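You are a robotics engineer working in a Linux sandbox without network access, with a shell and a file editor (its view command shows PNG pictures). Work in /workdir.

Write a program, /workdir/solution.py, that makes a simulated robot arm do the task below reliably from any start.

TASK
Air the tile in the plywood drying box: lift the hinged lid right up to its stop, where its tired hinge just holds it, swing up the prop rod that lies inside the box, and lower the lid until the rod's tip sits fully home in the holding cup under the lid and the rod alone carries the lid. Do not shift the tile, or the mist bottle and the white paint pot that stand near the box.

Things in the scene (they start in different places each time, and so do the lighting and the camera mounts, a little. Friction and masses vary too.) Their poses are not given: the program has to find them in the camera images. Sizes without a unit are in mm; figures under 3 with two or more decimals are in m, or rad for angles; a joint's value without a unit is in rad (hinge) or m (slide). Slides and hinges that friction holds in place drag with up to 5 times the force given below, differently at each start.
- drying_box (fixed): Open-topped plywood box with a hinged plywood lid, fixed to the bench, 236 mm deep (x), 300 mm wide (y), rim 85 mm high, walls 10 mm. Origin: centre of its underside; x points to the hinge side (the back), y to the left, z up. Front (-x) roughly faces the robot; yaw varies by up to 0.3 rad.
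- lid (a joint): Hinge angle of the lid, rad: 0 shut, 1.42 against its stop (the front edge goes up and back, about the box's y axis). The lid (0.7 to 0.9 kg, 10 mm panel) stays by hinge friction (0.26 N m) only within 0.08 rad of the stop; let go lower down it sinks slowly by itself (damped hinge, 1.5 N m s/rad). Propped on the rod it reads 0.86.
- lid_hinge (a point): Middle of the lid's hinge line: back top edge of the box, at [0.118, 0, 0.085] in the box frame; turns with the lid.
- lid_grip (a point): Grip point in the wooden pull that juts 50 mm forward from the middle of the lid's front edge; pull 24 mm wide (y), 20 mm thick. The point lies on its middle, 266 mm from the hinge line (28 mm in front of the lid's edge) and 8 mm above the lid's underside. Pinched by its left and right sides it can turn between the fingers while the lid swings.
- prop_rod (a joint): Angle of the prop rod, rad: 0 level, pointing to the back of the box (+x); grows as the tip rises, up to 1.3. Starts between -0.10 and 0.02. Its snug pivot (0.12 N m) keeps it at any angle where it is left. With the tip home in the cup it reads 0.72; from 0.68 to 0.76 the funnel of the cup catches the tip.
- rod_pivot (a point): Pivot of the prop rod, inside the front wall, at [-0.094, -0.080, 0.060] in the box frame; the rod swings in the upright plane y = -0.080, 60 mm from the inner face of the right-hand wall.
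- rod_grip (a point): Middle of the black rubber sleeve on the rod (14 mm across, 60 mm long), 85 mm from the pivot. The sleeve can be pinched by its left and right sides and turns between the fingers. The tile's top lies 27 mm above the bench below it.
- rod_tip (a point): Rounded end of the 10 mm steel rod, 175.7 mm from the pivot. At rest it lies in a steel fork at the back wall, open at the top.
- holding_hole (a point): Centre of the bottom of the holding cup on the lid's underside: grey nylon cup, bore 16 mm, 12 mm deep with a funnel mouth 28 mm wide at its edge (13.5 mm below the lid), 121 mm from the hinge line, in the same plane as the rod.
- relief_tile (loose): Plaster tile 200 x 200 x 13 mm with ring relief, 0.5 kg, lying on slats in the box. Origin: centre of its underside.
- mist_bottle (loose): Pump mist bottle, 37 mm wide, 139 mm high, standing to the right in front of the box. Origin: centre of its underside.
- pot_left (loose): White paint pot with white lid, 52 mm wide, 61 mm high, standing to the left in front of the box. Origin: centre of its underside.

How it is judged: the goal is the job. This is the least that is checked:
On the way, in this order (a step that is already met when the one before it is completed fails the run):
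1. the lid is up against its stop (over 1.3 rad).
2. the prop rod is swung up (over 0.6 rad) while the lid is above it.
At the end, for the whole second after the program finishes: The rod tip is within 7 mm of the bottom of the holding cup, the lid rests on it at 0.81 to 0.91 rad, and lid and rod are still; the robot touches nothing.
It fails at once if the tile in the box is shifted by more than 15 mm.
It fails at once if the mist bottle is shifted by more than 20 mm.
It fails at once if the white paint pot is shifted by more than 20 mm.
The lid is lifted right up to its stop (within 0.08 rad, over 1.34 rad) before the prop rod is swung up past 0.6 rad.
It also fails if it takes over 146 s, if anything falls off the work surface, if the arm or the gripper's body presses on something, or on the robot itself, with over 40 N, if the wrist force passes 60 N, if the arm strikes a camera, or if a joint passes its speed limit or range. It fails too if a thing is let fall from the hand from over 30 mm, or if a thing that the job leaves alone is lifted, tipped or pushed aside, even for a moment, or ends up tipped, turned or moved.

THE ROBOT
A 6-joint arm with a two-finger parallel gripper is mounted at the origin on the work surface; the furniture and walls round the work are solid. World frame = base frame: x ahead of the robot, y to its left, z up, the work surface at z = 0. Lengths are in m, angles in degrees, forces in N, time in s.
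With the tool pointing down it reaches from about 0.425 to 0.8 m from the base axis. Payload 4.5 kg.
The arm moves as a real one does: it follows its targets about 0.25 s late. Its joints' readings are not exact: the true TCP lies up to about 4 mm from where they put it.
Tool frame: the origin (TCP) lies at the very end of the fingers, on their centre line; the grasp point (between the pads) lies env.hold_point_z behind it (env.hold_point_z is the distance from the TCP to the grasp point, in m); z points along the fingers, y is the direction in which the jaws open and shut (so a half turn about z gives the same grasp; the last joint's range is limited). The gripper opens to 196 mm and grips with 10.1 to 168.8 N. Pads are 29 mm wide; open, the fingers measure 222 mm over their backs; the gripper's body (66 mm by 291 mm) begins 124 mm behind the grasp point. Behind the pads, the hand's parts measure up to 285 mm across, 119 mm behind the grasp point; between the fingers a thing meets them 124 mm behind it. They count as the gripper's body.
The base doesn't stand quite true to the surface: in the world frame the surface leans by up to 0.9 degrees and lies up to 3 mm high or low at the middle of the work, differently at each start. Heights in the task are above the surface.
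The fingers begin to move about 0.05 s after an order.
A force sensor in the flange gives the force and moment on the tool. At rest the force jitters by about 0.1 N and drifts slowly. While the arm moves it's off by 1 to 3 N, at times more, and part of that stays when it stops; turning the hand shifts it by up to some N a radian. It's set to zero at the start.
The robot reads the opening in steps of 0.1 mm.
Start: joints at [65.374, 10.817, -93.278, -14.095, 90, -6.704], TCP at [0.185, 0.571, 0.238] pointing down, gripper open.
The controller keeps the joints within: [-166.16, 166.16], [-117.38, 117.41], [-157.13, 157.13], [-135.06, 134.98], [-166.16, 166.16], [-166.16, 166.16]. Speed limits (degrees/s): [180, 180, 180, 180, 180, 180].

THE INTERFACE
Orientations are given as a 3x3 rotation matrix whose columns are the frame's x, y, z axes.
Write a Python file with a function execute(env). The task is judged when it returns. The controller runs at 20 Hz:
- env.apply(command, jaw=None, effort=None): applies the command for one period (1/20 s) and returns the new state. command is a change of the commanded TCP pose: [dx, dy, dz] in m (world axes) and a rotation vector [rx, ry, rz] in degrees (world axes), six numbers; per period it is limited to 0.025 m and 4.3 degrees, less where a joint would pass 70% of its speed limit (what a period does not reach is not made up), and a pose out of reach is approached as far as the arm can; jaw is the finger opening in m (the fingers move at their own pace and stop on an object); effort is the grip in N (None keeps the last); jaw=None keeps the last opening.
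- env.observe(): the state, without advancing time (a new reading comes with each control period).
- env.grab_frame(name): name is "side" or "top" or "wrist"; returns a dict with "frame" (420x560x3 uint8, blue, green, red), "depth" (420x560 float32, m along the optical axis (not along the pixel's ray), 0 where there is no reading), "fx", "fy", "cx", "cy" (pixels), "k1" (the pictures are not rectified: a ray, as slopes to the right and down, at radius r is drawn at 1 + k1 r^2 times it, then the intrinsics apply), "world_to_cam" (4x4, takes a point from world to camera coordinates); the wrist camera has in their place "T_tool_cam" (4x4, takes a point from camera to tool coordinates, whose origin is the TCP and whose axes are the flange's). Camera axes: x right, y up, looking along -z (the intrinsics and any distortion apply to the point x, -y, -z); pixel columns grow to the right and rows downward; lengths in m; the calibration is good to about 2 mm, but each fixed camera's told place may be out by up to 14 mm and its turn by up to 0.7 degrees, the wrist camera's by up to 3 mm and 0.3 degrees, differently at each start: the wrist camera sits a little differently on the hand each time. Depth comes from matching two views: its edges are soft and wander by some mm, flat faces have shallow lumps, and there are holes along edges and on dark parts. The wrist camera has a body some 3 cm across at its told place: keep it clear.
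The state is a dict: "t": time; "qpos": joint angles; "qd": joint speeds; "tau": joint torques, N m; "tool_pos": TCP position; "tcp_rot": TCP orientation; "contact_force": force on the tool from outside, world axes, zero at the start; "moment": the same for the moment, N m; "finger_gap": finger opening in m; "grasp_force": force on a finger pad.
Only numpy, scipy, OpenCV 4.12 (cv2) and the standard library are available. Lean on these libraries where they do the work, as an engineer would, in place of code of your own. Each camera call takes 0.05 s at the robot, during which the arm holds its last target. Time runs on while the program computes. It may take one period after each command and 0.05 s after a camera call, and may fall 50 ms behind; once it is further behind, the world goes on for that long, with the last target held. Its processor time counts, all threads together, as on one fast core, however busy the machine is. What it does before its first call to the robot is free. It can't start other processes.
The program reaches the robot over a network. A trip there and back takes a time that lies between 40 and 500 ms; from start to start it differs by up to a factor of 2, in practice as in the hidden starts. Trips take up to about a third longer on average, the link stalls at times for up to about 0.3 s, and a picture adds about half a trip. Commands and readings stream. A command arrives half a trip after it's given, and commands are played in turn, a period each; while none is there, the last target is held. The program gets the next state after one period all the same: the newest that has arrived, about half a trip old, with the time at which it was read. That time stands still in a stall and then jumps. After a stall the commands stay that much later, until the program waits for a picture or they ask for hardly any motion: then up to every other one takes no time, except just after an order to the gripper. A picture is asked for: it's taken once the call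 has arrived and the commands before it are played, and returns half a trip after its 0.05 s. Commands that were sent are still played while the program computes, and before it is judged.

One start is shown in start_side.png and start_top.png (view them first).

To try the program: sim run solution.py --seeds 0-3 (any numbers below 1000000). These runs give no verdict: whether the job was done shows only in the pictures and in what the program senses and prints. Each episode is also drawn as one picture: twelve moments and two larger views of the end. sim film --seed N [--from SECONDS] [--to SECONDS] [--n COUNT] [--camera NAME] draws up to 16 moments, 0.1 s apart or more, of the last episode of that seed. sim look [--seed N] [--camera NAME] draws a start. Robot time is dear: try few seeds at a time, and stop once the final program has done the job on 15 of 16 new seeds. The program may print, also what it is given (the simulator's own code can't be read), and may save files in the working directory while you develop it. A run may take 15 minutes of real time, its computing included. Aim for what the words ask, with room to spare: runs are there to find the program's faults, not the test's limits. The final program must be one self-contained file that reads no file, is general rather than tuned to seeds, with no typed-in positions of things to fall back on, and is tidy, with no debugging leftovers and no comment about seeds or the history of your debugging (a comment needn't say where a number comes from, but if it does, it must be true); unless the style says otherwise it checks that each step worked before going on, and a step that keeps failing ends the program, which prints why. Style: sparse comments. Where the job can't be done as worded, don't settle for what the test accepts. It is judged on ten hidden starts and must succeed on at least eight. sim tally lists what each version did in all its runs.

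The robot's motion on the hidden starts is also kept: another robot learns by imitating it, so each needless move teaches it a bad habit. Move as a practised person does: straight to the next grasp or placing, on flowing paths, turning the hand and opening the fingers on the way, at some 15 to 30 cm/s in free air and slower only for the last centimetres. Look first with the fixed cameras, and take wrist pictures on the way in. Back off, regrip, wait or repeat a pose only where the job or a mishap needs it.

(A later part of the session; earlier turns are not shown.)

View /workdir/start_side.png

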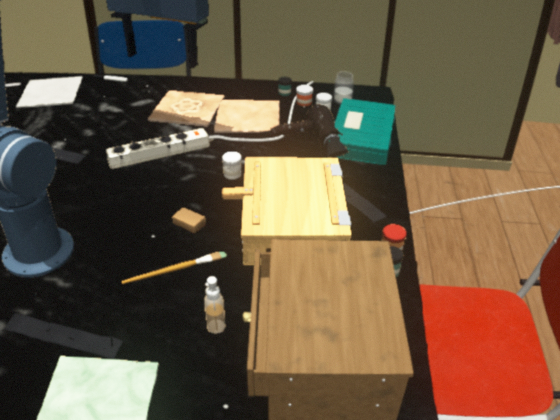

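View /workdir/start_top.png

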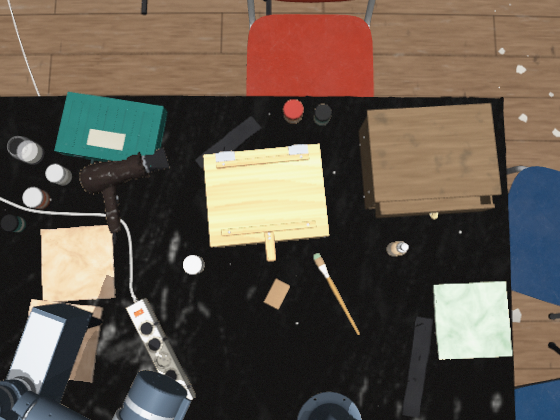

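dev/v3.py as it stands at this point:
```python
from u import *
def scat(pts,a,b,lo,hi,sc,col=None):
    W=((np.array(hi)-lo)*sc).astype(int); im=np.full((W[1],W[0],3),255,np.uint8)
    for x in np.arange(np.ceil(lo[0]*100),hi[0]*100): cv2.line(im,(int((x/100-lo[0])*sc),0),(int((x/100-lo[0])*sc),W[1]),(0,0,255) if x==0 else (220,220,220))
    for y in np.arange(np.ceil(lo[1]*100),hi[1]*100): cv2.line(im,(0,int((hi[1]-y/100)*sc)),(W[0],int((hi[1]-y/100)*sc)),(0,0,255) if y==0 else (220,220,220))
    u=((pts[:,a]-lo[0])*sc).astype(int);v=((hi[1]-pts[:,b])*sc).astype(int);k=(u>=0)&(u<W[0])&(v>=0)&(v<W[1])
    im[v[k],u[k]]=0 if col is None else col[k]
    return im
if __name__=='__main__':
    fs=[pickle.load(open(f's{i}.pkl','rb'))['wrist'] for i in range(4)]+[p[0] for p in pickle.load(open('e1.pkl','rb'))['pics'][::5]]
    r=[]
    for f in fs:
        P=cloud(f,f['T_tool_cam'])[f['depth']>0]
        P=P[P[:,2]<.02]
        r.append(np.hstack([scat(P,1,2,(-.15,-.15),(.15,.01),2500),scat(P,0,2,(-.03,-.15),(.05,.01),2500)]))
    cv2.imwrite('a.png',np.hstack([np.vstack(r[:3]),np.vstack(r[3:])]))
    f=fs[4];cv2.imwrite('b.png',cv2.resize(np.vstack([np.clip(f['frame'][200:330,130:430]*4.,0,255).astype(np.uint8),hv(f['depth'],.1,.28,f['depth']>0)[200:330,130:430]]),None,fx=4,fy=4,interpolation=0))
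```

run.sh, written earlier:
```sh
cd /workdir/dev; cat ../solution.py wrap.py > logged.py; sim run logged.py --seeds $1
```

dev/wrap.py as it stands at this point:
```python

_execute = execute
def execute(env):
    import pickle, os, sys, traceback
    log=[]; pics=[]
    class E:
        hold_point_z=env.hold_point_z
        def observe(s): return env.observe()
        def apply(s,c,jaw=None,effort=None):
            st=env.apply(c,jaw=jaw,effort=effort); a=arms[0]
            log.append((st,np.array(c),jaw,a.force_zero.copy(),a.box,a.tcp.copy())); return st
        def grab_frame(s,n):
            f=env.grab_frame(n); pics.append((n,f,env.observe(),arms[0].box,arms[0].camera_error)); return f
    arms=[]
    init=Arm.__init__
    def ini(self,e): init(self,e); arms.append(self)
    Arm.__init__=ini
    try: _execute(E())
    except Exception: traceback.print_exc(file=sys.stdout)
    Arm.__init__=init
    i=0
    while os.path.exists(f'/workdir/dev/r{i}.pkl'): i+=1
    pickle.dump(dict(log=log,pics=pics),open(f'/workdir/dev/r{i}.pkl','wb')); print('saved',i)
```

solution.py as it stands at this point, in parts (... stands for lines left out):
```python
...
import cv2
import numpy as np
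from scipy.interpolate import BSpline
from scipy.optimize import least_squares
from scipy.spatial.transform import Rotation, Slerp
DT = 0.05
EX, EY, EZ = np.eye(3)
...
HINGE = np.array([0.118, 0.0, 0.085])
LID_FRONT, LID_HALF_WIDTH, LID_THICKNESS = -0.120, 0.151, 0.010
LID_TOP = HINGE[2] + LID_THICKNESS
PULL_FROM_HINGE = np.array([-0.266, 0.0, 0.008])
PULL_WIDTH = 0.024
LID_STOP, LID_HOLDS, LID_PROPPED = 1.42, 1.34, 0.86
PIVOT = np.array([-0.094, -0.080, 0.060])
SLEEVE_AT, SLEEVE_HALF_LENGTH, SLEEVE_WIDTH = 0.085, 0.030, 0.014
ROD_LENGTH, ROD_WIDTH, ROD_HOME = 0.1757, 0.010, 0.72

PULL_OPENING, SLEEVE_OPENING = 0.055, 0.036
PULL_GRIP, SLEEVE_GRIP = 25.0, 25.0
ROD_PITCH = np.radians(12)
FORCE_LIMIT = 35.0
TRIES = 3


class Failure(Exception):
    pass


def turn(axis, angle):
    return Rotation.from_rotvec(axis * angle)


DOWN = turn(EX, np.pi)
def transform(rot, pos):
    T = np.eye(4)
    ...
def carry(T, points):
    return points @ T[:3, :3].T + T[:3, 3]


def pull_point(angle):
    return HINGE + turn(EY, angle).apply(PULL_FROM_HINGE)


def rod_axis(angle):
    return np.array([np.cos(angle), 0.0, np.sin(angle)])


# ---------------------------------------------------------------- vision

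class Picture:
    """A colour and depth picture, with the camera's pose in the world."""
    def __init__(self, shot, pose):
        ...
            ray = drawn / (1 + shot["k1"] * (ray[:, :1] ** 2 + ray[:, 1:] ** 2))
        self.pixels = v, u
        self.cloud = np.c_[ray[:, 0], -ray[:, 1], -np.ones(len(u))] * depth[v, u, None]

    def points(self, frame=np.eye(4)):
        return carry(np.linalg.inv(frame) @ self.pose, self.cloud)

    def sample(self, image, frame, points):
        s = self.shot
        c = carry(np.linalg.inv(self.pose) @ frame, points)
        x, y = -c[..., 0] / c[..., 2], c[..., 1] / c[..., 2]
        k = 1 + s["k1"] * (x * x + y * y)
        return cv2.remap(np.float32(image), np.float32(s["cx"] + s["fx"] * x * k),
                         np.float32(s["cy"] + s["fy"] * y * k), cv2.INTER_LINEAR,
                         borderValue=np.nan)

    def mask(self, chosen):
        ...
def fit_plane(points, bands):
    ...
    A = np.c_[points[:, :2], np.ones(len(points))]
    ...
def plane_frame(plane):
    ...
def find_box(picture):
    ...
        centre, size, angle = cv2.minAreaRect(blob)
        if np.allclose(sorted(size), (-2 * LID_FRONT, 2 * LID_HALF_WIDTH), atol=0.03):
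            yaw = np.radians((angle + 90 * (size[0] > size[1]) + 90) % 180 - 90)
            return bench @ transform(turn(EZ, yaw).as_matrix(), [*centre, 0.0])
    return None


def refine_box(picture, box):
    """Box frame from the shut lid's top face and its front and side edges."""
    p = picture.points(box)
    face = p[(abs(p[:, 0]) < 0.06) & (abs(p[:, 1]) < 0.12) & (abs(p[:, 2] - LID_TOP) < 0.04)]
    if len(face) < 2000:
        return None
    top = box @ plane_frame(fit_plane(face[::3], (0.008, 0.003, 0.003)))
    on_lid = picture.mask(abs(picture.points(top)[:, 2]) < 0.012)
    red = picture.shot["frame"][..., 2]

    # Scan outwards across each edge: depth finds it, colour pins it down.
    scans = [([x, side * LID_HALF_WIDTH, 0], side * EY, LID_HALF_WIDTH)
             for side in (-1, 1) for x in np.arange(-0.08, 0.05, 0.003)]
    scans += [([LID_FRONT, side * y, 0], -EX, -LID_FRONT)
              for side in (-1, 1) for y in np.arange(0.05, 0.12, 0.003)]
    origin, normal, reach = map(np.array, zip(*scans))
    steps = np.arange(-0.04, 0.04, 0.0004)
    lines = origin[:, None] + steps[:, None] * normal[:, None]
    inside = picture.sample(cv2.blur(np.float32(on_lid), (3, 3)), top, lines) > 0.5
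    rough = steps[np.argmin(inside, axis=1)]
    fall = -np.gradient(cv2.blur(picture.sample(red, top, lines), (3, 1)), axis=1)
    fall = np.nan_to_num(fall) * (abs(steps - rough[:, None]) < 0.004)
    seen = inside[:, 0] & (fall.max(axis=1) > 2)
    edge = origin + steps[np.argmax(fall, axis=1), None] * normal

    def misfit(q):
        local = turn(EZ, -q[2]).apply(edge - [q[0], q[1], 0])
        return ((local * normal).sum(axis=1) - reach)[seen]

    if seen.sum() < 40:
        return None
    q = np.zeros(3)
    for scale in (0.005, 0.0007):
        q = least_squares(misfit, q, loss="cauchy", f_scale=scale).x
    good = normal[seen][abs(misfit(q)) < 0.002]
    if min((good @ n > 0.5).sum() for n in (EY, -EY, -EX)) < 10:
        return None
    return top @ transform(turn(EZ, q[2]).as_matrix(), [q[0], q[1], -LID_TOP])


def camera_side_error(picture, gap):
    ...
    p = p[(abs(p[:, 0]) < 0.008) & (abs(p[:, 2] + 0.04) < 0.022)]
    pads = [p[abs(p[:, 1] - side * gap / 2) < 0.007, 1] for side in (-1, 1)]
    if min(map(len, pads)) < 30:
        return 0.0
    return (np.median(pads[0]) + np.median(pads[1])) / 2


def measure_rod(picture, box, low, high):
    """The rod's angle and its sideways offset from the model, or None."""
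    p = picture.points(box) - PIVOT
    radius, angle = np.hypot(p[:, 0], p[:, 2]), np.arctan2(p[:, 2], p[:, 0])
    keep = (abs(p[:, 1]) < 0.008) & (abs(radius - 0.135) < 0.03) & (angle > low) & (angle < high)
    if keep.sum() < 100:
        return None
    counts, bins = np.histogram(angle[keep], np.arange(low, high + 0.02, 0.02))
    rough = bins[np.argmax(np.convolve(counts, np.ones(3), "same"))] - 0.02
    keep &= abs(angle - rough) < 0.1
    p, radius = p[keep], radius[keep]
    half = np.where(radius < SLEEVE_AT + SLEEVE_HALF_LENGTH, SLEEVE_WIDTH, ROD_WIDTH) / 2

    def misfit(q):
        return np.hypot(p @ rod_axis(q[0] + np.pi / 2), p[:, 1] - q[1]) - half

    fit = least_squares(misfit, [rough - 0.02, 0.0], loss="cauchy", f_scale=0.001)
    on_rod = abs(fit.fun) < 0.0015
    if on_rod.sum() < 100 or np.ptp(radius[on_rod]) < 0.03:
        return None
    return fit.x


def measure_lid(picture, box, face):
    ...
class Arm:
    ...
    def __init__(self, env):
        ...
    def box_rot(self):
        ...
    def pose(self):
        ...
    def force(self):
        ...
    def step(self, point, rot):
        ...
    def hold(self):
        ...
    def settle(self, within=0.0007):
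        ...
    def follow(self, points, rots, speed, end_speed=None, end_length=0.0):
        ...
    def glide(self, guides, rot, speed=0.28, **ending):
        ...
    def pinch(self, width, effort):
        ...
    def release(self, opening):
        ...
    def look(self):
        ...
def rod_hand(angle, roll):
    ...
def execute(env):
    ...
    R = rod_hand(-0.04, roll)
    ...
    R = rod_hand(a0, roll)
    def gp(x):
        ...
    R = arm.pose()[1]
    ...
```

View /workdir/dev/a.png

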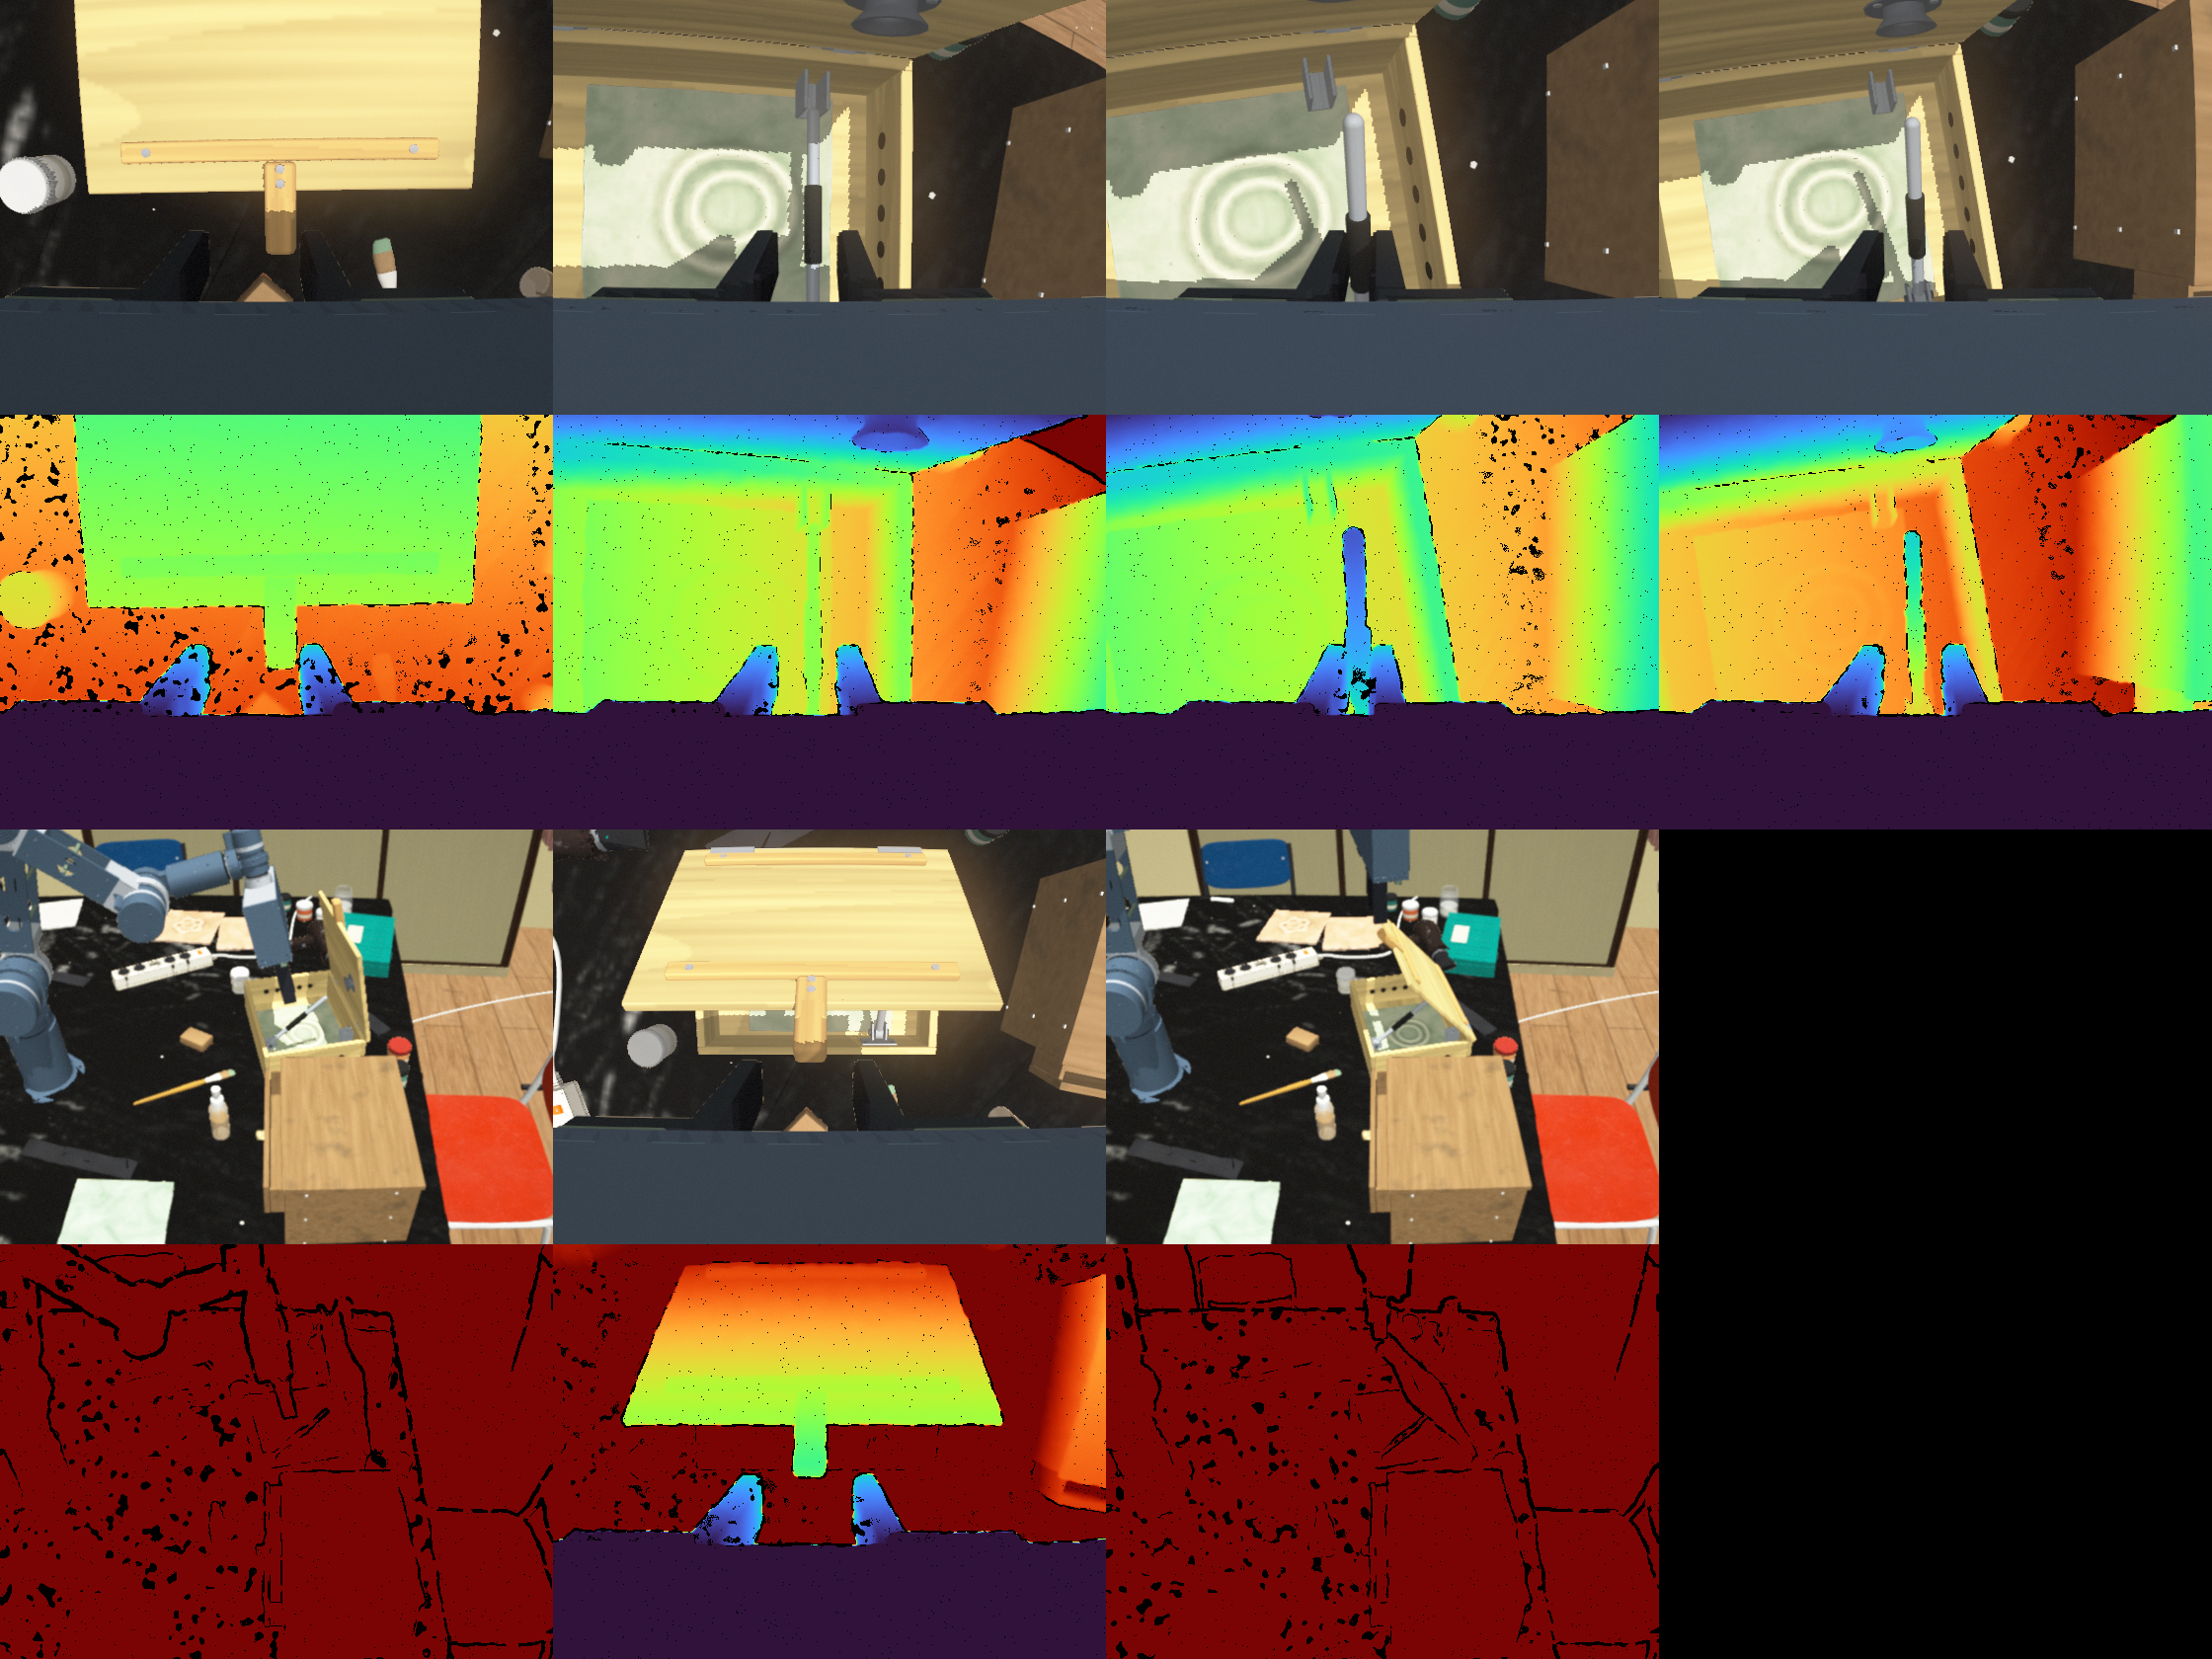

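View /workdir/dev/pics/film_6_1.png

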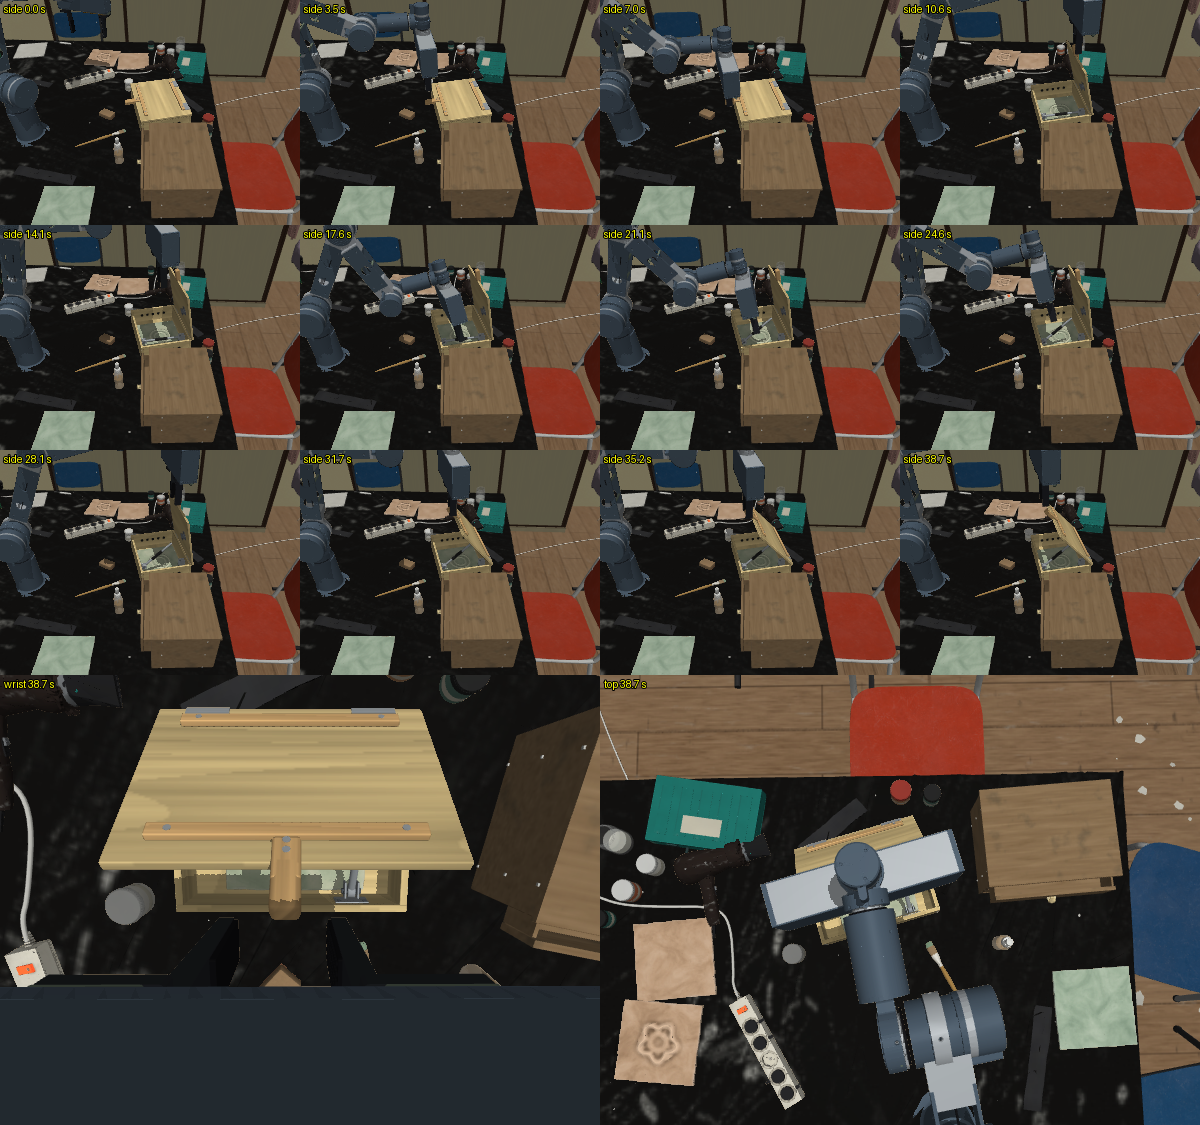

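```bash
cd /workdir/dev; cat > t1.py <<'E'
import sys,pickle; sys.path.insert(0,'..')
from solution import *
from v3 import scat
np.set_printoptions(suppress=True,linewidth=200,precision=4)
d=pickle.load(open(f'r{sys.argv[1]}.pkl','rb'))
ims=[]
for n,f,s,B,e in d['pics'][2:]:
    if n!='wrist': continue
    pic=Picture(f,transform(s['tcp_rot'],s['tool_pos'])@transform(np.eye(3),-e*EY)@f['T_tool_cam']); p=pic.points(B)
    m=lambda k,a: np.median(p[k,a]) if k.sum()>20 else np.nan
    print('tile',m((abs(p[:,0])<.08)&(abs(p[:,1])<.06)&(abs(p[:,2]-.027)<.01),2),'back',m((abs(p[:,0]-.108)<.008)&(abs(p[:,1])<.06)&(abs(p[:,2]-.055)<.02),0),'right',m((abs(p[:,0])<.08)&(abs(p[:,1]+.14)<.008)&(abs(p[:,2]-.055)<.02),1),'rim',m((abs(p[:,0])<.08)&(abs(p[:,1]+.145)<.002)&(abs(p[:,2]-.085)<.008),2))
    k=(p[:,2]>.1)&(abs(p[:,1])<.05)&(p[:,0]>.07)
    if k.sum()>100: c=np.polyfit(p[k,2]-.085,p[k,0],1); print('  lid slope',np.pi/2+np.arctan(c[0]),c[1],np.ptp(p[k,2]))
    im=scat(p[abs(p[:,1]+.08)<.003],0,2,(-.11,0),(.14,.28),3000)
    P=lambda q:(int((q[0]+.11)*3000),int((.28-q[2])*3000))
    for a in(-.035,.72): cv2.line(im,P(PIVOT),P(PIVOT+ROD_LENGTH*rod_axis(a)),(0,150,0))
    cv2.line(im,P(HINGE),P(HINGE+turn(EY,1.42).apply([-.238,0,0])),(255,0,0))
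    ims.append(im)
cv2.imwrite('b.png',np.hstack(ims[:3]))
E
python3 t1.py 0
cat > t2.py <<'E'
import sys,pickle; sys.path.insert(0,'..')
from solution import *
for fn in ['s0','s1','s2','s3']:
    f=pickle.load(open(fn+'.pkl','rb'))['top']; t=Picture(f,np.linalg.inv(f['world_to_cam'])); b=find_box(t); p=t.points(b)
    p=p[(p[:,2]>.115)&(np.hypot(p[:,0],p[:,1])<.35)]
    out=[]
    for roll in np.radians([0,5,10,15,20]):
        c=[]
        for a in(-.1,.3,.72):
            q=rod_hand(a,roll).inv().apply(p-PIVOT-SLEEVE_AT*rod_axis(a))
            dist=np.linalg.norm(np.maximum(abs(q-[0,0,-.2])-[.033,.146,.076],0),axis=1); c.append(np.sort(dist)[5])
        out.append(np.round(np.array(c)*1000).tolist())
    print(b[:2,3].round(3),out)
E
python3 t2.py
```

View /workdir/dev/b.png

```text
tile 0.0236836756183767 back 0.1075764494329049 right -0.1410777156005556 rim 0.08528421681061288
  lid slope 1.3943398198251329 0.11745216781141084 0.08378040144192472
tile 0.024008056133267563 back 0.10759906450826562 right -0.14059084790199283 rim 0.08535652360705126
  lid slope 1.3928111658918907 0.11765396739065008 0.08259412798641166
tile 0.024046243755289687 back 0.1072103619644447 right -0.14008495416942213 rim 0.08553784250358798
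  lid slope 1.3926022706703898 0.11725437748416276 0.15043547814302527
tile 0.02494340318017685 back nan right -0.139366644434469 rim 0.08621271873905034
  lid slope 0.7521143097299541 0.1426519423883748 0.05627178399420096
[0.611 0.117] [[27.0, 49.0, 84.0], [34.0, 61.0, 96.0], [41.0, 73.0, 108.0], [54.0, 85.0, 120.0], [67.0, 98.0, 131.0]]
[0.577 0.101] [[0.0, 31.0, 65.0], [9.0, 43.0, 75.0], [22.0, 56.0, 86.0], [37.0, 69.0, 97.0], [53.0, 82.0, 109.0]]
[0.588 0.201] [[42.0, 47.0, 65.0], [52.0, 62.0, 80.0], [64.0, 79.0, 95.0], [78.0, 95.0, 110.0], [93.0, 111.0, 124.0]]
[0.598 0.123] [[29.0, 58.0, 92.0], [42.0, 69.0, 104.0], [50.0, 80.0, 116.0], [61.0, 93.0, 128.0], [74.0, 105.0, 139.0]]
```

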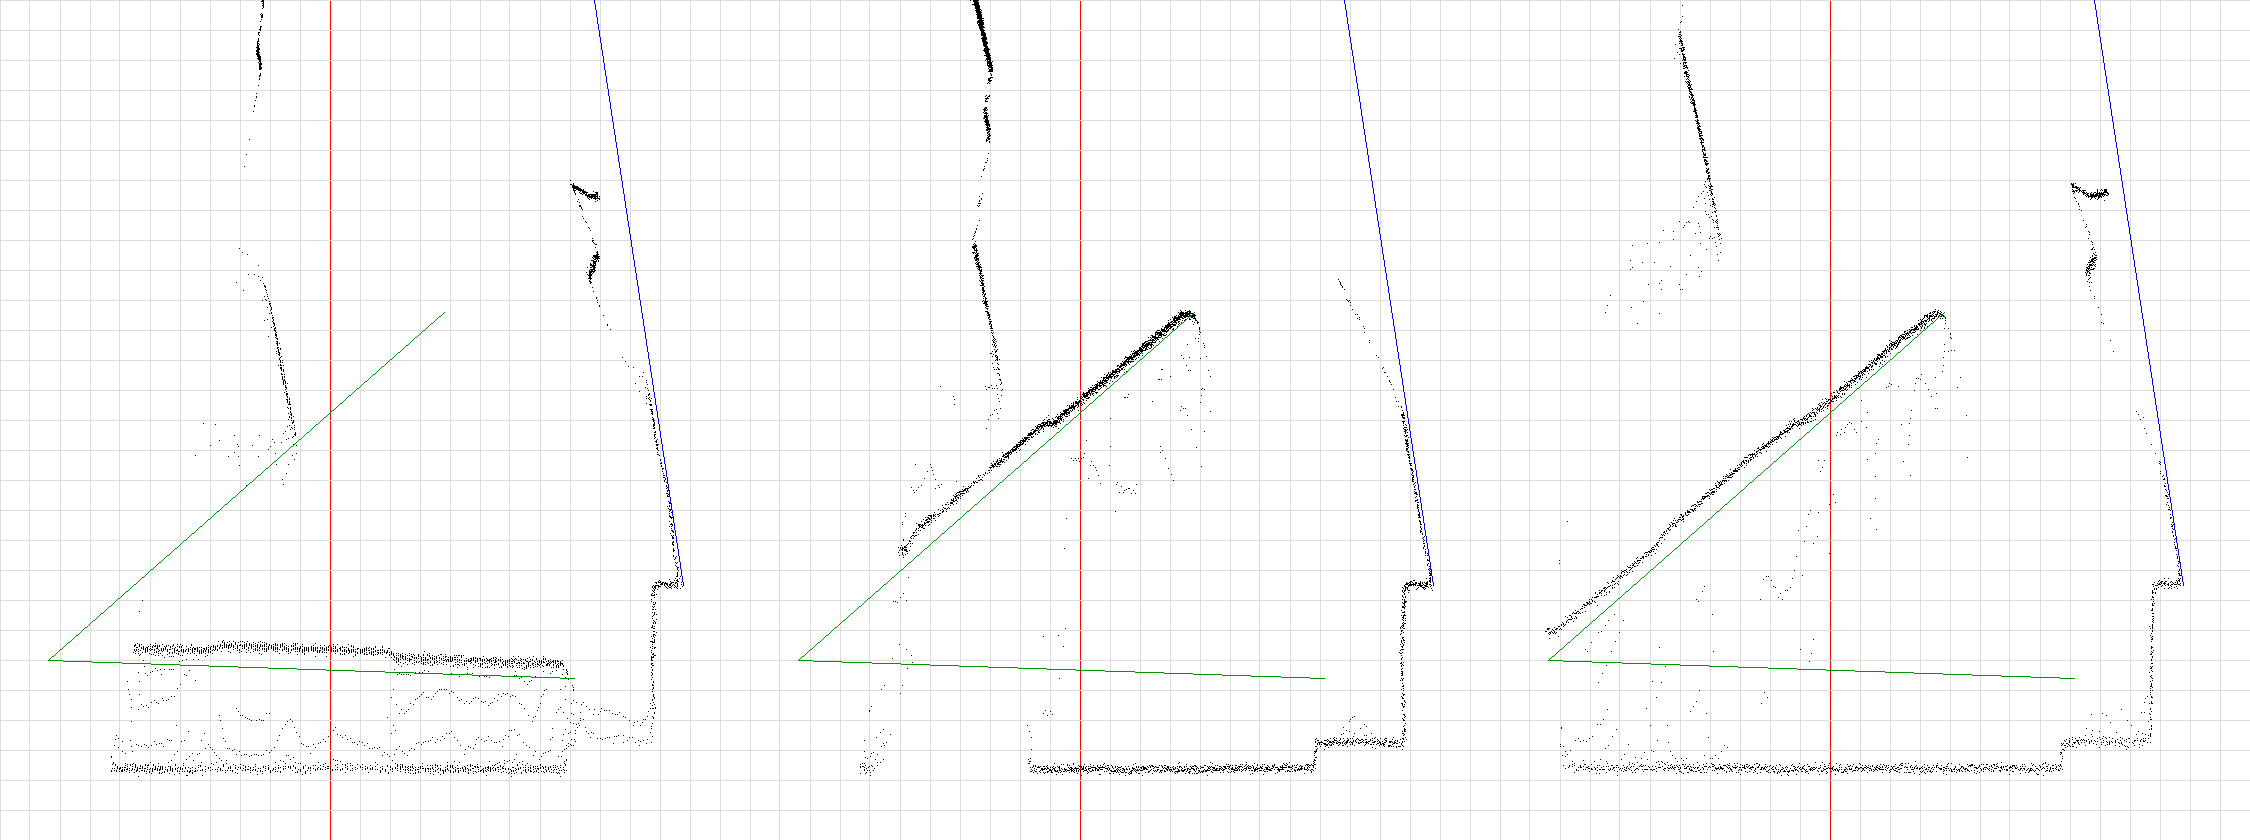

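```bash
cd /workdir; python3 - <<'E'
s=open('solution.py').read()
head=s[:s.index('def measure_rod')]
head=head.replace('''PULL_OPENING, SLEEVE_OPENING = 0.055, 0.036
PULL_GRIP, SLEEVE_GRIP = 25.0, 25.0
ROD_PITCH = np.radians(12)
FORCE_LIMIT = 35.0
TRIES = 3


class Failure(Exception):
    pass
''','''# The gripper's body as a block in the tool frame, measured from the grasp point.
BODY_CENTRE, BODY_HALF = np.array([0.0, 0.0, -0.195]), np.array([0.033, 0.146, 0.076])

FIRST_OPENING, OPENING = 0.060, 0.042
LIFT_GRIP, ROD_GRIP, LIGHT_GRIP = 35.0, 20.0, 11.0
LID_CREEP, ROD_CREEP = 0.02, 0.012  # allowance for the part lagging in the pads, rad
ROD_PITCH = np.radians(12)  # keeps the wrist camera off the open lid
TOUCH_FORCE, FORCE_LIMIT = 6.0, 35.0
TRIES = 3


class Failure(Exception):
    """Ends the program."""


class Mishap(Exception):
    """A step went wrong and can be tried again."""
''')
head=head.replace("ROD_LENGTH, ROD_WIDTH, ROD_HOME = 0.1757, 0.010, 0.72","ROD_WIDTH, ROD_REST, ROD_LOWEST, ROD_HOME = 0.010, -0.04, -0.10, 0.72")
head=head.replace('''def rod_axis(angle):
    return np.array([np.cos(angle), 0.0, np.sin(angle)])
''','''def lid_polar(points):
    return np.arctan2(points[..., 2] - HINGE[2], HINGE[0] - points[..., 0])


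def rod_axis(angle):
    return np.array([np.cos(angle), 0.0, np.sin(angle)])


def on_pull(angle):
    """Hand pose on the pull; it leans forward as the lid rises, to spare reach."""
    return pull_point(angle), turn(EY, -0.1 * angle) * DOWN


def on_sleeve(angle, roll, side=0.0):
    """Hand pose on the sleeve: jaws square to the rod, rolled about it."""
    rot = turn(EY, -angle) * turn(EX, -roll) * turn(EY, angle - ROD_PITCH) * DOWN
    return PIVOT + SLEEVE_AT * rod_axis(angle) + side * EY - 0.002 * rot.apply(EZ), rot


def backed_off(pose, distance):
    return pose[0] - distance * pose[1].apply(EZ)


# Clear of the lid's sweep; the wrist camera sees the lid's top and the rod under it.
VIEW = np.array([-0.12, 0.0, 0.305]), turn(EY, -np.radians(16)) * DOWN
''')
head=head.replace('''    def sample(self''','''    def drop_hand(self):
        p = carry(self.shot["T_tool_cam"], self.cloud)
        keep = (p[:, 0] > 0.04) | (p[:, 2] > 0.01)
        self.cloud, self.pixels = self.cloud[keep], tuple(i[keep] for i in self.pixels)

    def sample(self''')
head=head.replace('''def refine_box''','''def choose_roll(picture, box):
    """The least roll about the rod that keeps the hand's wide body off its neighbours."""
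    p = picture.points(box)
    p = p[(p[:, 2] > LID_TOP + 0.025) & (np.hypot(p[:, 0], p[:, 1]) < 0.35)]
    for roll in np.radians([0, 5, 10, 15, 20]):
        point, rot = on_sleeve(ROD_LOWEST, roll)
        outside = np.maximum(abs(rot.inv().apply(p - point) - BODY_CENTRE) - BODY_HALF, 0)
        if (np.linalg.norm(outside, axis=1) < 0.022).sum() < 5:
            return roll
    raise Failure("there is no room for the hand beside the rod")


def refine_box''')
tail='''def measure_rod(picture, box):
    """The rod's angle and its sideways offset from the model, or None."""
    p = picture.points(box) - PIVOT
    p = p[abs(p[:, 1]) < 0.009]
    radius, angle = np.hypot(p[:, 0], p[:, 2]), np.arctan2(p[:, 2], p[:, 0])
    keep = (radius > 0.06) & (radius < 0.162) & (angle > -0.15)
    counts, bins = np.histogram(angle[keep], np.arange(-0.15, 1.45, 0.02))
    rough = bins[np.argmax(np.convolve(counts, np.ones(3), "same"))] - 0.03
    keep &= abs(angle - rough) < 0.15
    if keep.sum() < 100:
        return None
    p, radius = p[keep], radius[keep]
    half = np.where(radius < SLEEVE_AT + SLEEVE_HALF_LENGTH, SLEEVE_WIDTH, ROD_WIDTH) / 2

    def misfit(q):
        return np.hypot(p @ rod_axis(q[0] + np.pi / 2), p[:, 1] - q[1]) - half

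    fit = least_squares(misfit, [rough, 0.0], loss="cauchy", f_scale=0.001)
    on_rod = abs(fit.fun) < 0.0015
    if on_rod.sum() < 100 or np.ptp(radius[on_rod]) < 0.03:
        return None
    return fit.x


def measure_lid(picture, box):
    """The lid's angle from whichever of its faces the camera sees, or None."""
    p = picture.points(box)
    radius = np.hypot(p[:, 0] - HINGE[0], p[:, 2] - HINGE[2])
    keep = ((p[:, 1] > -0.05) & (p[:, 1] < 0.13) & (p[:, 2] > HINGE[2] + 0.005)
            & (radius > 0.04) & (radius < 0.235))
    polar = lid_polar(p[keep])
    from_above = polar < lid_polar(carry(np.linalg.inv(box), picture.pose[:3, 3]))
    angle = polar - from_above * np.arcsin(LID_THICKNESS / radius[keep])
    counts, bins = np.histogram(angle, np.arange(-0.1, 1.6, 0.02))
    near = abs(angle - bins[np.argmax(counts)] - 0.01) < 0.03
    return np.median(angle[near]) if near.sum() > 400 else None


# ---------------------------------------------------------------- motion

class Arm:
    """Streams smooth paths of the grasp point, given in the box frame."""

    def __init__(self, env):
        self.env = env
        self.state = env.observe()
        self.tcp = np.array(self.state["tool_pos"])
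        self.rot = Rotation.from_matrix(self.state["tcp_rot"])
        self.box = np.eye(4)
        self.camera_error = None
        self.jaw = self.effort = None
        self.forces = [np.array(self.state["contact_force"])]
        self.force_zero = self.forces[0]

    def in_box(self, tcp, rot):
        point = tcp - rot.apply(EZ) * self.env.hold_point_z
        box_rot = Rotation.from_matrix(self.box[:3, :3])
        return carry(np.linalg.inv(self.box), point), box_rot.inv() * rot

    def target(self):
        return self.in_box(self.tcp, self.rot)

    def position(self):
        return self.in_box(self.state["tool_pos"], Rotation.from_matrix(self.state["tcp_rot"]))[0]

    def arrived(self, within=0.003):
        return np.linalg.norm(self.state["tool_pos"] - self.tcp) < within

    def force_rise(self):
        """Change of the force over the last half second, in box axes."""
        return (self.forces[-1] - np.mean(self.forces[-12:-8], axis=0)) @ self.box[:3, :3]

    def send(self, command=np.zeros(6)):
        self.state = self.env.apply(command, jaw=self.jaw, effort=self.effort)
        self.forces.append(np.array(self.state["contact_force"]))

    def step(self, point, rot):
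        rot = Rotation.from_matrix(self.box[:3, :3]) * rot
        tcp = carry(self.box, point) + rot.apply(EZ) * self.env.hold_point_z
        self.send(np.r_[tcp - self.tcp, (rot * self.rot.inv()).as_rotvec(degrees=True)])
        self.tcp, self.rot = tcp, rot

    def wait(self, condition, periods=50):
        for _ in range(periods):
            if condition():
                return True
            self.send()
        return False

    def follow(self, points, rots, speed, end_speed=None, end_length=0.0, until=None):
        """Run along a sampled path, slowly at its end; True if `until` cut it short."""
        turned = (rots[1:] * rots[:-1].inv()).magnitude()
        ds = np.maximum(np.linalg.norm(np.diff(points, axis=0), axis=1), 0.25 * turned) + 1e-7
        s = np.r_[0, np.cumsum(ds)]
        left = s[-1] - s
        v = np.minimum(speed, np.sqrt(2 * 0.5 * np.minimum(s, left)))
        if end_speed:
            v = np.minimum(v, end_speed + 3.0 * np.maximum(left - end_length, 0))
        t = np.r_[0, np.cumsum(2 * ds / (v[1:] + v[:-1]))]
        ticks = np.linspace(0, t[-1], int(t[-1] / DT) + 2)[1:]
        path = list(zip(np.column_stack([np.interp(ticks, t, axis) for axis in points.T]),
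                        Slerp(t, rots)(ticks)))
        for i, pose in enumerate(path):
            self.step(*pose)
            if until and until():
                return True
            if np.linalg.norm(self.forces[-1] - self.force_zero) > FORCE_LIMIT:
                for earlier in path[max(i - 16, 0):i][::-1]:
                    self.step(*earlier)
                raise Mishap("the hand met too much resistance")
        return False

    def swing(self, pose_at, start, end, speed, **ending):
        points, rots = zip(*map(pose_at, np.linspace(start, end, 100)))
        return self.follow(np.array(points), Rotation.concatenate(rots), speed, **ending)

    def glide(self, guides, goal, **ending):
        """Free move to a pose, on a spline that rounds off the guide points."""
        start, start_rot = self.target()
        control = np.vstack([start, *guides, goal[0]])
        degree = min(2, len(control) - 1)
        knots = np.r_[[0] * degree, np.linspace(0, 1, len(control) - degree + 1), [1] * degree]
        u = np.linspace(0, 1, 150)
        blend = np.clip((u - 0.1) / 0.8, 0, 1)
        turning = Slerp([0, 1], Rotation.concatenate([start_rot, goal[1]]))
        self.force_zero = self.forces[-1]
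        self.follow(BSpline(knots, control, degree)(u), turning(blend ** 2 * (3 - 2 * blend)),
                    0.28, **ending)

    def holds(self, width):
        return abs(self.state["finger_gap"] - width) < 0.004

    def pinch(self, guides, goal, width, effort, name):
        self.glide(guides, goal, end_speed=0.05, end_length=0.008)
        for _ in range(4):
            self.send()
        self.force_zero = self.forces[-1]
        self.jaw, self.effort = 0.0, effort
        self.wait(lambda: self.state["grasp_force"] > 0.5 * effort and self.holds(width), 40)
        if not self.holds(width):
            raise Mishap(f"the fingers missed the {name}")

    def release(self):
        if self.jaw == 0.0:
            self.jaw = OPENING
            if not self.wait(lambda: self.state["finger_gap"] > PULL_WIDTH + 0.003):
                raise Failure("the fingers did not open")

    def look(self):
        self.wait(self.arrived, 30)
        shot = self.env.grab_frame("wrist")
        self.state = self.env.observe()
        picture = Picture(shot, None)
        if self.camera_error is None:
            self.camera_error = camera_side_error(picture, self.state["finger_gap"])
        picture.drop_hand()
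        tool = transform(self.state["tcp_rot"], self.state["tool_pos"])
        picture.pose = tool @ transform(np.eye(3), -self.camera_error * EY) @ shot["T_tool_cam"]
        return picture


# ---------------------------------------------------------------- the job

class Job:
    def __init__(self, env):
        self.env, self.arm = env, Arm(env)
        self.lid, self.rod, self.roll = 0.0, ROD_REST, 0.0

    def locate_box(self):
        arm = self.arm
        for _ in range(TRIES):
            shot = self.env.grab_frame("top")
            top = Picture(shot, np.linalg.inv(shot["world_to_cam"]))
            box = find_box(top)
            if box is not None:
                break
        else:
            raise Failure("the top camera does not show the box")
        self.roll = choose_roll(top, box)
        arm.box, arm.jaw = box, FIRST_OPENING
        above = pull_point(0) + 0.09 * EZ
        arm.glide([above + 0.06 * EZ], (above, DOWN))
        for _ in range(TRIES):
            box = refine_box(arm.look(), arm.box)
            if box is not None:
                arm.box = box
                return
        raise Failure("the wrist camera does not show the lid's edges")

    def swing_lid(self, start, end, watch_from, slow_from):
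        """Swing the pinched lid; the hand's angle where it meets a stop, or None."""
        arm, sense = self.arm, np.sign(end - start)

        def angle():
            return lid_polar(arm.position()) - lid_polar(pull_point(0))

        def stopped():
            if not arm.holds(PULL_WIDTH):
                raise Mishap("the pull slipped from the fingers")
            now = angle()
            if sense * (now - watch_from) > -0.1:
                arm.effort = LIGHT_GRIP  # lets the pull slip before the stop is forced
            ahead = sense * turn(EY, now).apply(EZ)
            return sense * (now - watch_from) > 0 and arm.force_rise() @ ahead < -TOUCH_FORCE

        slow = abs((end - slow_from) * PULL_FROM_HINGE[0])
        if not arm.swing(on_pull, start, end, 0.16, end_speed=0.014, end_length=slow,
                         until=stopped):
            if not arm.wait(stopped, 14):
                return None
        return angle()

    def open_lid(self):
        arm = self.arm
        start = self.lid - LID_CREEP
        goal = on_pull(start)
        arm.pinch([pull_point(start) + 0.03 * turn(EY, -self.lid).apply(EZ)], goal,
                  PULL_WIDTH, LIFT_GRIP, "pull")
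        met = self.swing_lid(start, LID_STOP + 0.05, LID_HOLDS, LID_STOP - 0.005)
        print("DBG stop", met, arm.state["t"])
        arm.release()

    def see_rod(self):
        for _ in range(TRIES):
            picture = self.arm.look()
            rod = measure_rod(picture, self.arm.box)
            if rod is not None:
                self.rod = rod[0]
                print("DBG rod", rod, measure_lid(picture, self.arm.box))
                return picture, rod[1]
        raise Mishap("the wrist camera does not show the rod")

    def raise_rod(self):
        arm = self.arm
        expected = on_sleeve(self.rod, self.roll)
        arm.glide([pull_point(LID_STOP) - 0.11 * EX, backed_off(expected, 0.15)],
                  (backed_off(expected, 0.07), expected[1]))
        picture, side = self.see_rod()
        self.lid = measure_lid(picture, arm.box)
        if self.lid is None or self.lid < LID_HOLDS + 0.02:
            raise Mishap("the lid is not at its stop")

        def pose_at(angle):
            return on_sleeve(angle, self.roll, side)

        hand = self.rod
        arm.pinch([backed_off(pose_at(hand), 0.035)], pose_at(hand), SLEEVE_WIDTH, ROD_GRIP, "rod")
        for _ in range(TRIES + 1):
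            error = ROD_HOME - self.rod
            goal = hand + error + np.clip(error / 4, -ROD_CREEP, ROD_CREEP)
            arm.swing(pose_at, hand, goal, 0.08, end_speed=0.03)
            hand = goal
            self.see_rod()
            if not arm.holds(SLEEVE_WIDTH):
                raise Mishap("the rod slipped from the fingers")
            if abs(self.rod - ROD_HOME) < 0.02:
                arm.release()
                return
        raise Mishap("the rod will not come into line with the cup")

    def lower_lid(self):
        arm = self.arm
        start = min(self.lid, LID_STOP)
        goal = on_pull(start)
        arm.pinch([backed_off(arm.target(), 0.13), goal[0] - 0.09 * EX, goal[0] - 0.03 * EX], goal,
                  PULL_WIDTH, LIGHT_GRIP, "pull")
        met = self.swing_lid(start, LID_PROPPED - 0.045, 1.15, LID_PROPPED + 0.01)
        print("DBG seat", met, arm.state["t"])

    def withdraw(self):
        arm = self.arm
        arm.release()
        at_rod = arm.target()[0][1] < PIVOT[1] / 4
        arm.glide([backed_off(arm.target(), 0.12)] if at_rod else [], VIEW)

    def is_propped(self):
        """Look until the lid is seen propped, or at rest somewhere else."""
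        before = None
        for _ in range(12):
            picture = self.arm.look()
            self.lid = measure_lid(picture, self.arm.box)
            if self.lid is not None:
                rod = measure_rod(picture, self.arm.box) if self.lid > 0.7 else None
                print("DBG end", self.lid, rod)
                if rod is not None:
                    self.rod = rod[0]
                if abs(self.lid - LID_PROPPED) < 0.03 and abs(self.rod - ROD_HOME) < 0.06:
                    return True
                if before is not None and abs(self.lid - before) < 0.004:
                    return False
            before = self.lid
            self.arm.wait(lambda: False, 15)
        raise Failure("the lid is not seen to come to rest")

    def run(self):
        self.locate_box()
        for _ in range(TRIES):
            try:
                self.open_lid()
                self.raise_rod()
                self.lower_lid()
            except Mishap as mishap:
                print("Mishap:", mishap)
            self.withdraw()
            if self.is_propped():
                return
            print(f"Not propped: lid at {self.lid:.2f} rad, rod at {self.rod:.2f} rad")
        raise Failure(f"the lid is not propped after {TRIES} tries")


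def execute(env):
    job = Job(env)
    try:
        job.run()
        print(f"Done: the lid rests on the rod at {job.lid:.3f} rad")
    except (Failure, Mishap) as reason:
        print("Stopped:", reason)
'''
open('solution.py','w').write(head+tail)
w=open('dev/wrap.py').read()
w=w.replace("""    i=0
    while os.path.exists(f'/workdir/dev/r{i}.pkl'): i+=1
""","""    b=arms[0].box; i='%d_%d'%(b[0,3]*1e4,b[1,3]*1e4); print('box',b[:3,3].round(3),round(np.arctan2(b[1,0],b[0,0]),2),'cam',arms[0].camera_error,'roll',np.degrees(jobs[0].roll))
""").replace("    arms=[]\n","""    arms=[]; jobs=[]; jr=Job.run
    def run(self): jobs.append(self); jr(self)
    Job.run=run
""").replace("    Arm.__init__=init\n","    Arm.__init__=init; Job.run=jr\n")
open('dev/wrap.py','w').write(w)
E
cd dev; bash run.sh 0-2
```

```text
seed 0: ran (28.67 s, 0.5 s of it while the program computed)
  peaks (forces smoothed over 0.04 s; joint_speed as a share of its limit): {'wrist_N': 25.25, 'joint_speed': 0.37}
  printed:
    DBG stop 1.4486349603195 10.9333
    DBG rod [-0.03446667 -0.00037753] 1.4126344707515317
    DBG rod [ 7.11138056e-01 -4.74927536e-05] 1.4104916850048583
    DBG seat 0.839805326947535 24.6083
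    DBG end 0.8506546299629076 [7.09570773e-01 1.08825091e-05]
    Done: the lid rests on the rod at 0.851 rad
    box [0.599 0.12  0.   ] -0.28 cam 0.0009565789588925691 roll 0.0
    saved 5994_1196
seed 1: ran (30.85 s, 0.47 s of it while the program computed)
  peaks (forces smoothed over 0.04 s; joint_speed as a share of its limit): {'wrist_N': 21.49, 'joint_speed': 0.36}
  printed:
    DBG stop 1.4406514650610445 10.725
    DBG rod [-0.03067541 -0.00066076] 1.415572066595256
    DBG rod [ 0.7606755  -0.00127595] 1.4155200211059022
    DBG rod [ 0.72595502 -0.00091148] 1.415612404748528
    DBG seat 0.8435177766078964 26.5167
    DBG end 0.8529363902147655 [7.07436147e-01 9.09354113e-05]
    Done: the lid rests on the rod at 0.853 rad
    box [ 0.593  0.187 -0.003] 0.28 cam -0.001749190220737969 roll 0.0
    saved 5927_1866
seed 2: ran (26.56 s, 0.41 s of it while the program computed)
  peaks (forces smoothed over 0.04 s; joint_speed as a share of its limit): {'wrist_N': 24.0, 'joint_speed': 0.36}
  printed:
    DBG stop 1.4355339533936606 10.1583
    DBG rod [-0.07226703  0.0007733 ] 1.4252929331352338
    DBG rod [0.73022942 0.00087799] 1.4280118387496532
    DBG seat 0.8496252632906799 22.825
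    DBG end 0.8543810250519226 [ 0.7284443  -0.00109442]
    Done: the lid rests on the rod at 0.854 rad
    box [ 0.58   0.121 -0.005] -0.24 cam 0.000970500807921066 roll 0.0
    saved 5797_1209
seed 0 drawn, picture: /workdir/dev/pics/film_9_0.png
seed 1 drawn, picture: /workdir/dev/pics/film_9_1.png
seed 2 drawn, picture: /workdir/dev/pics/film_9_2.png
3 run
```

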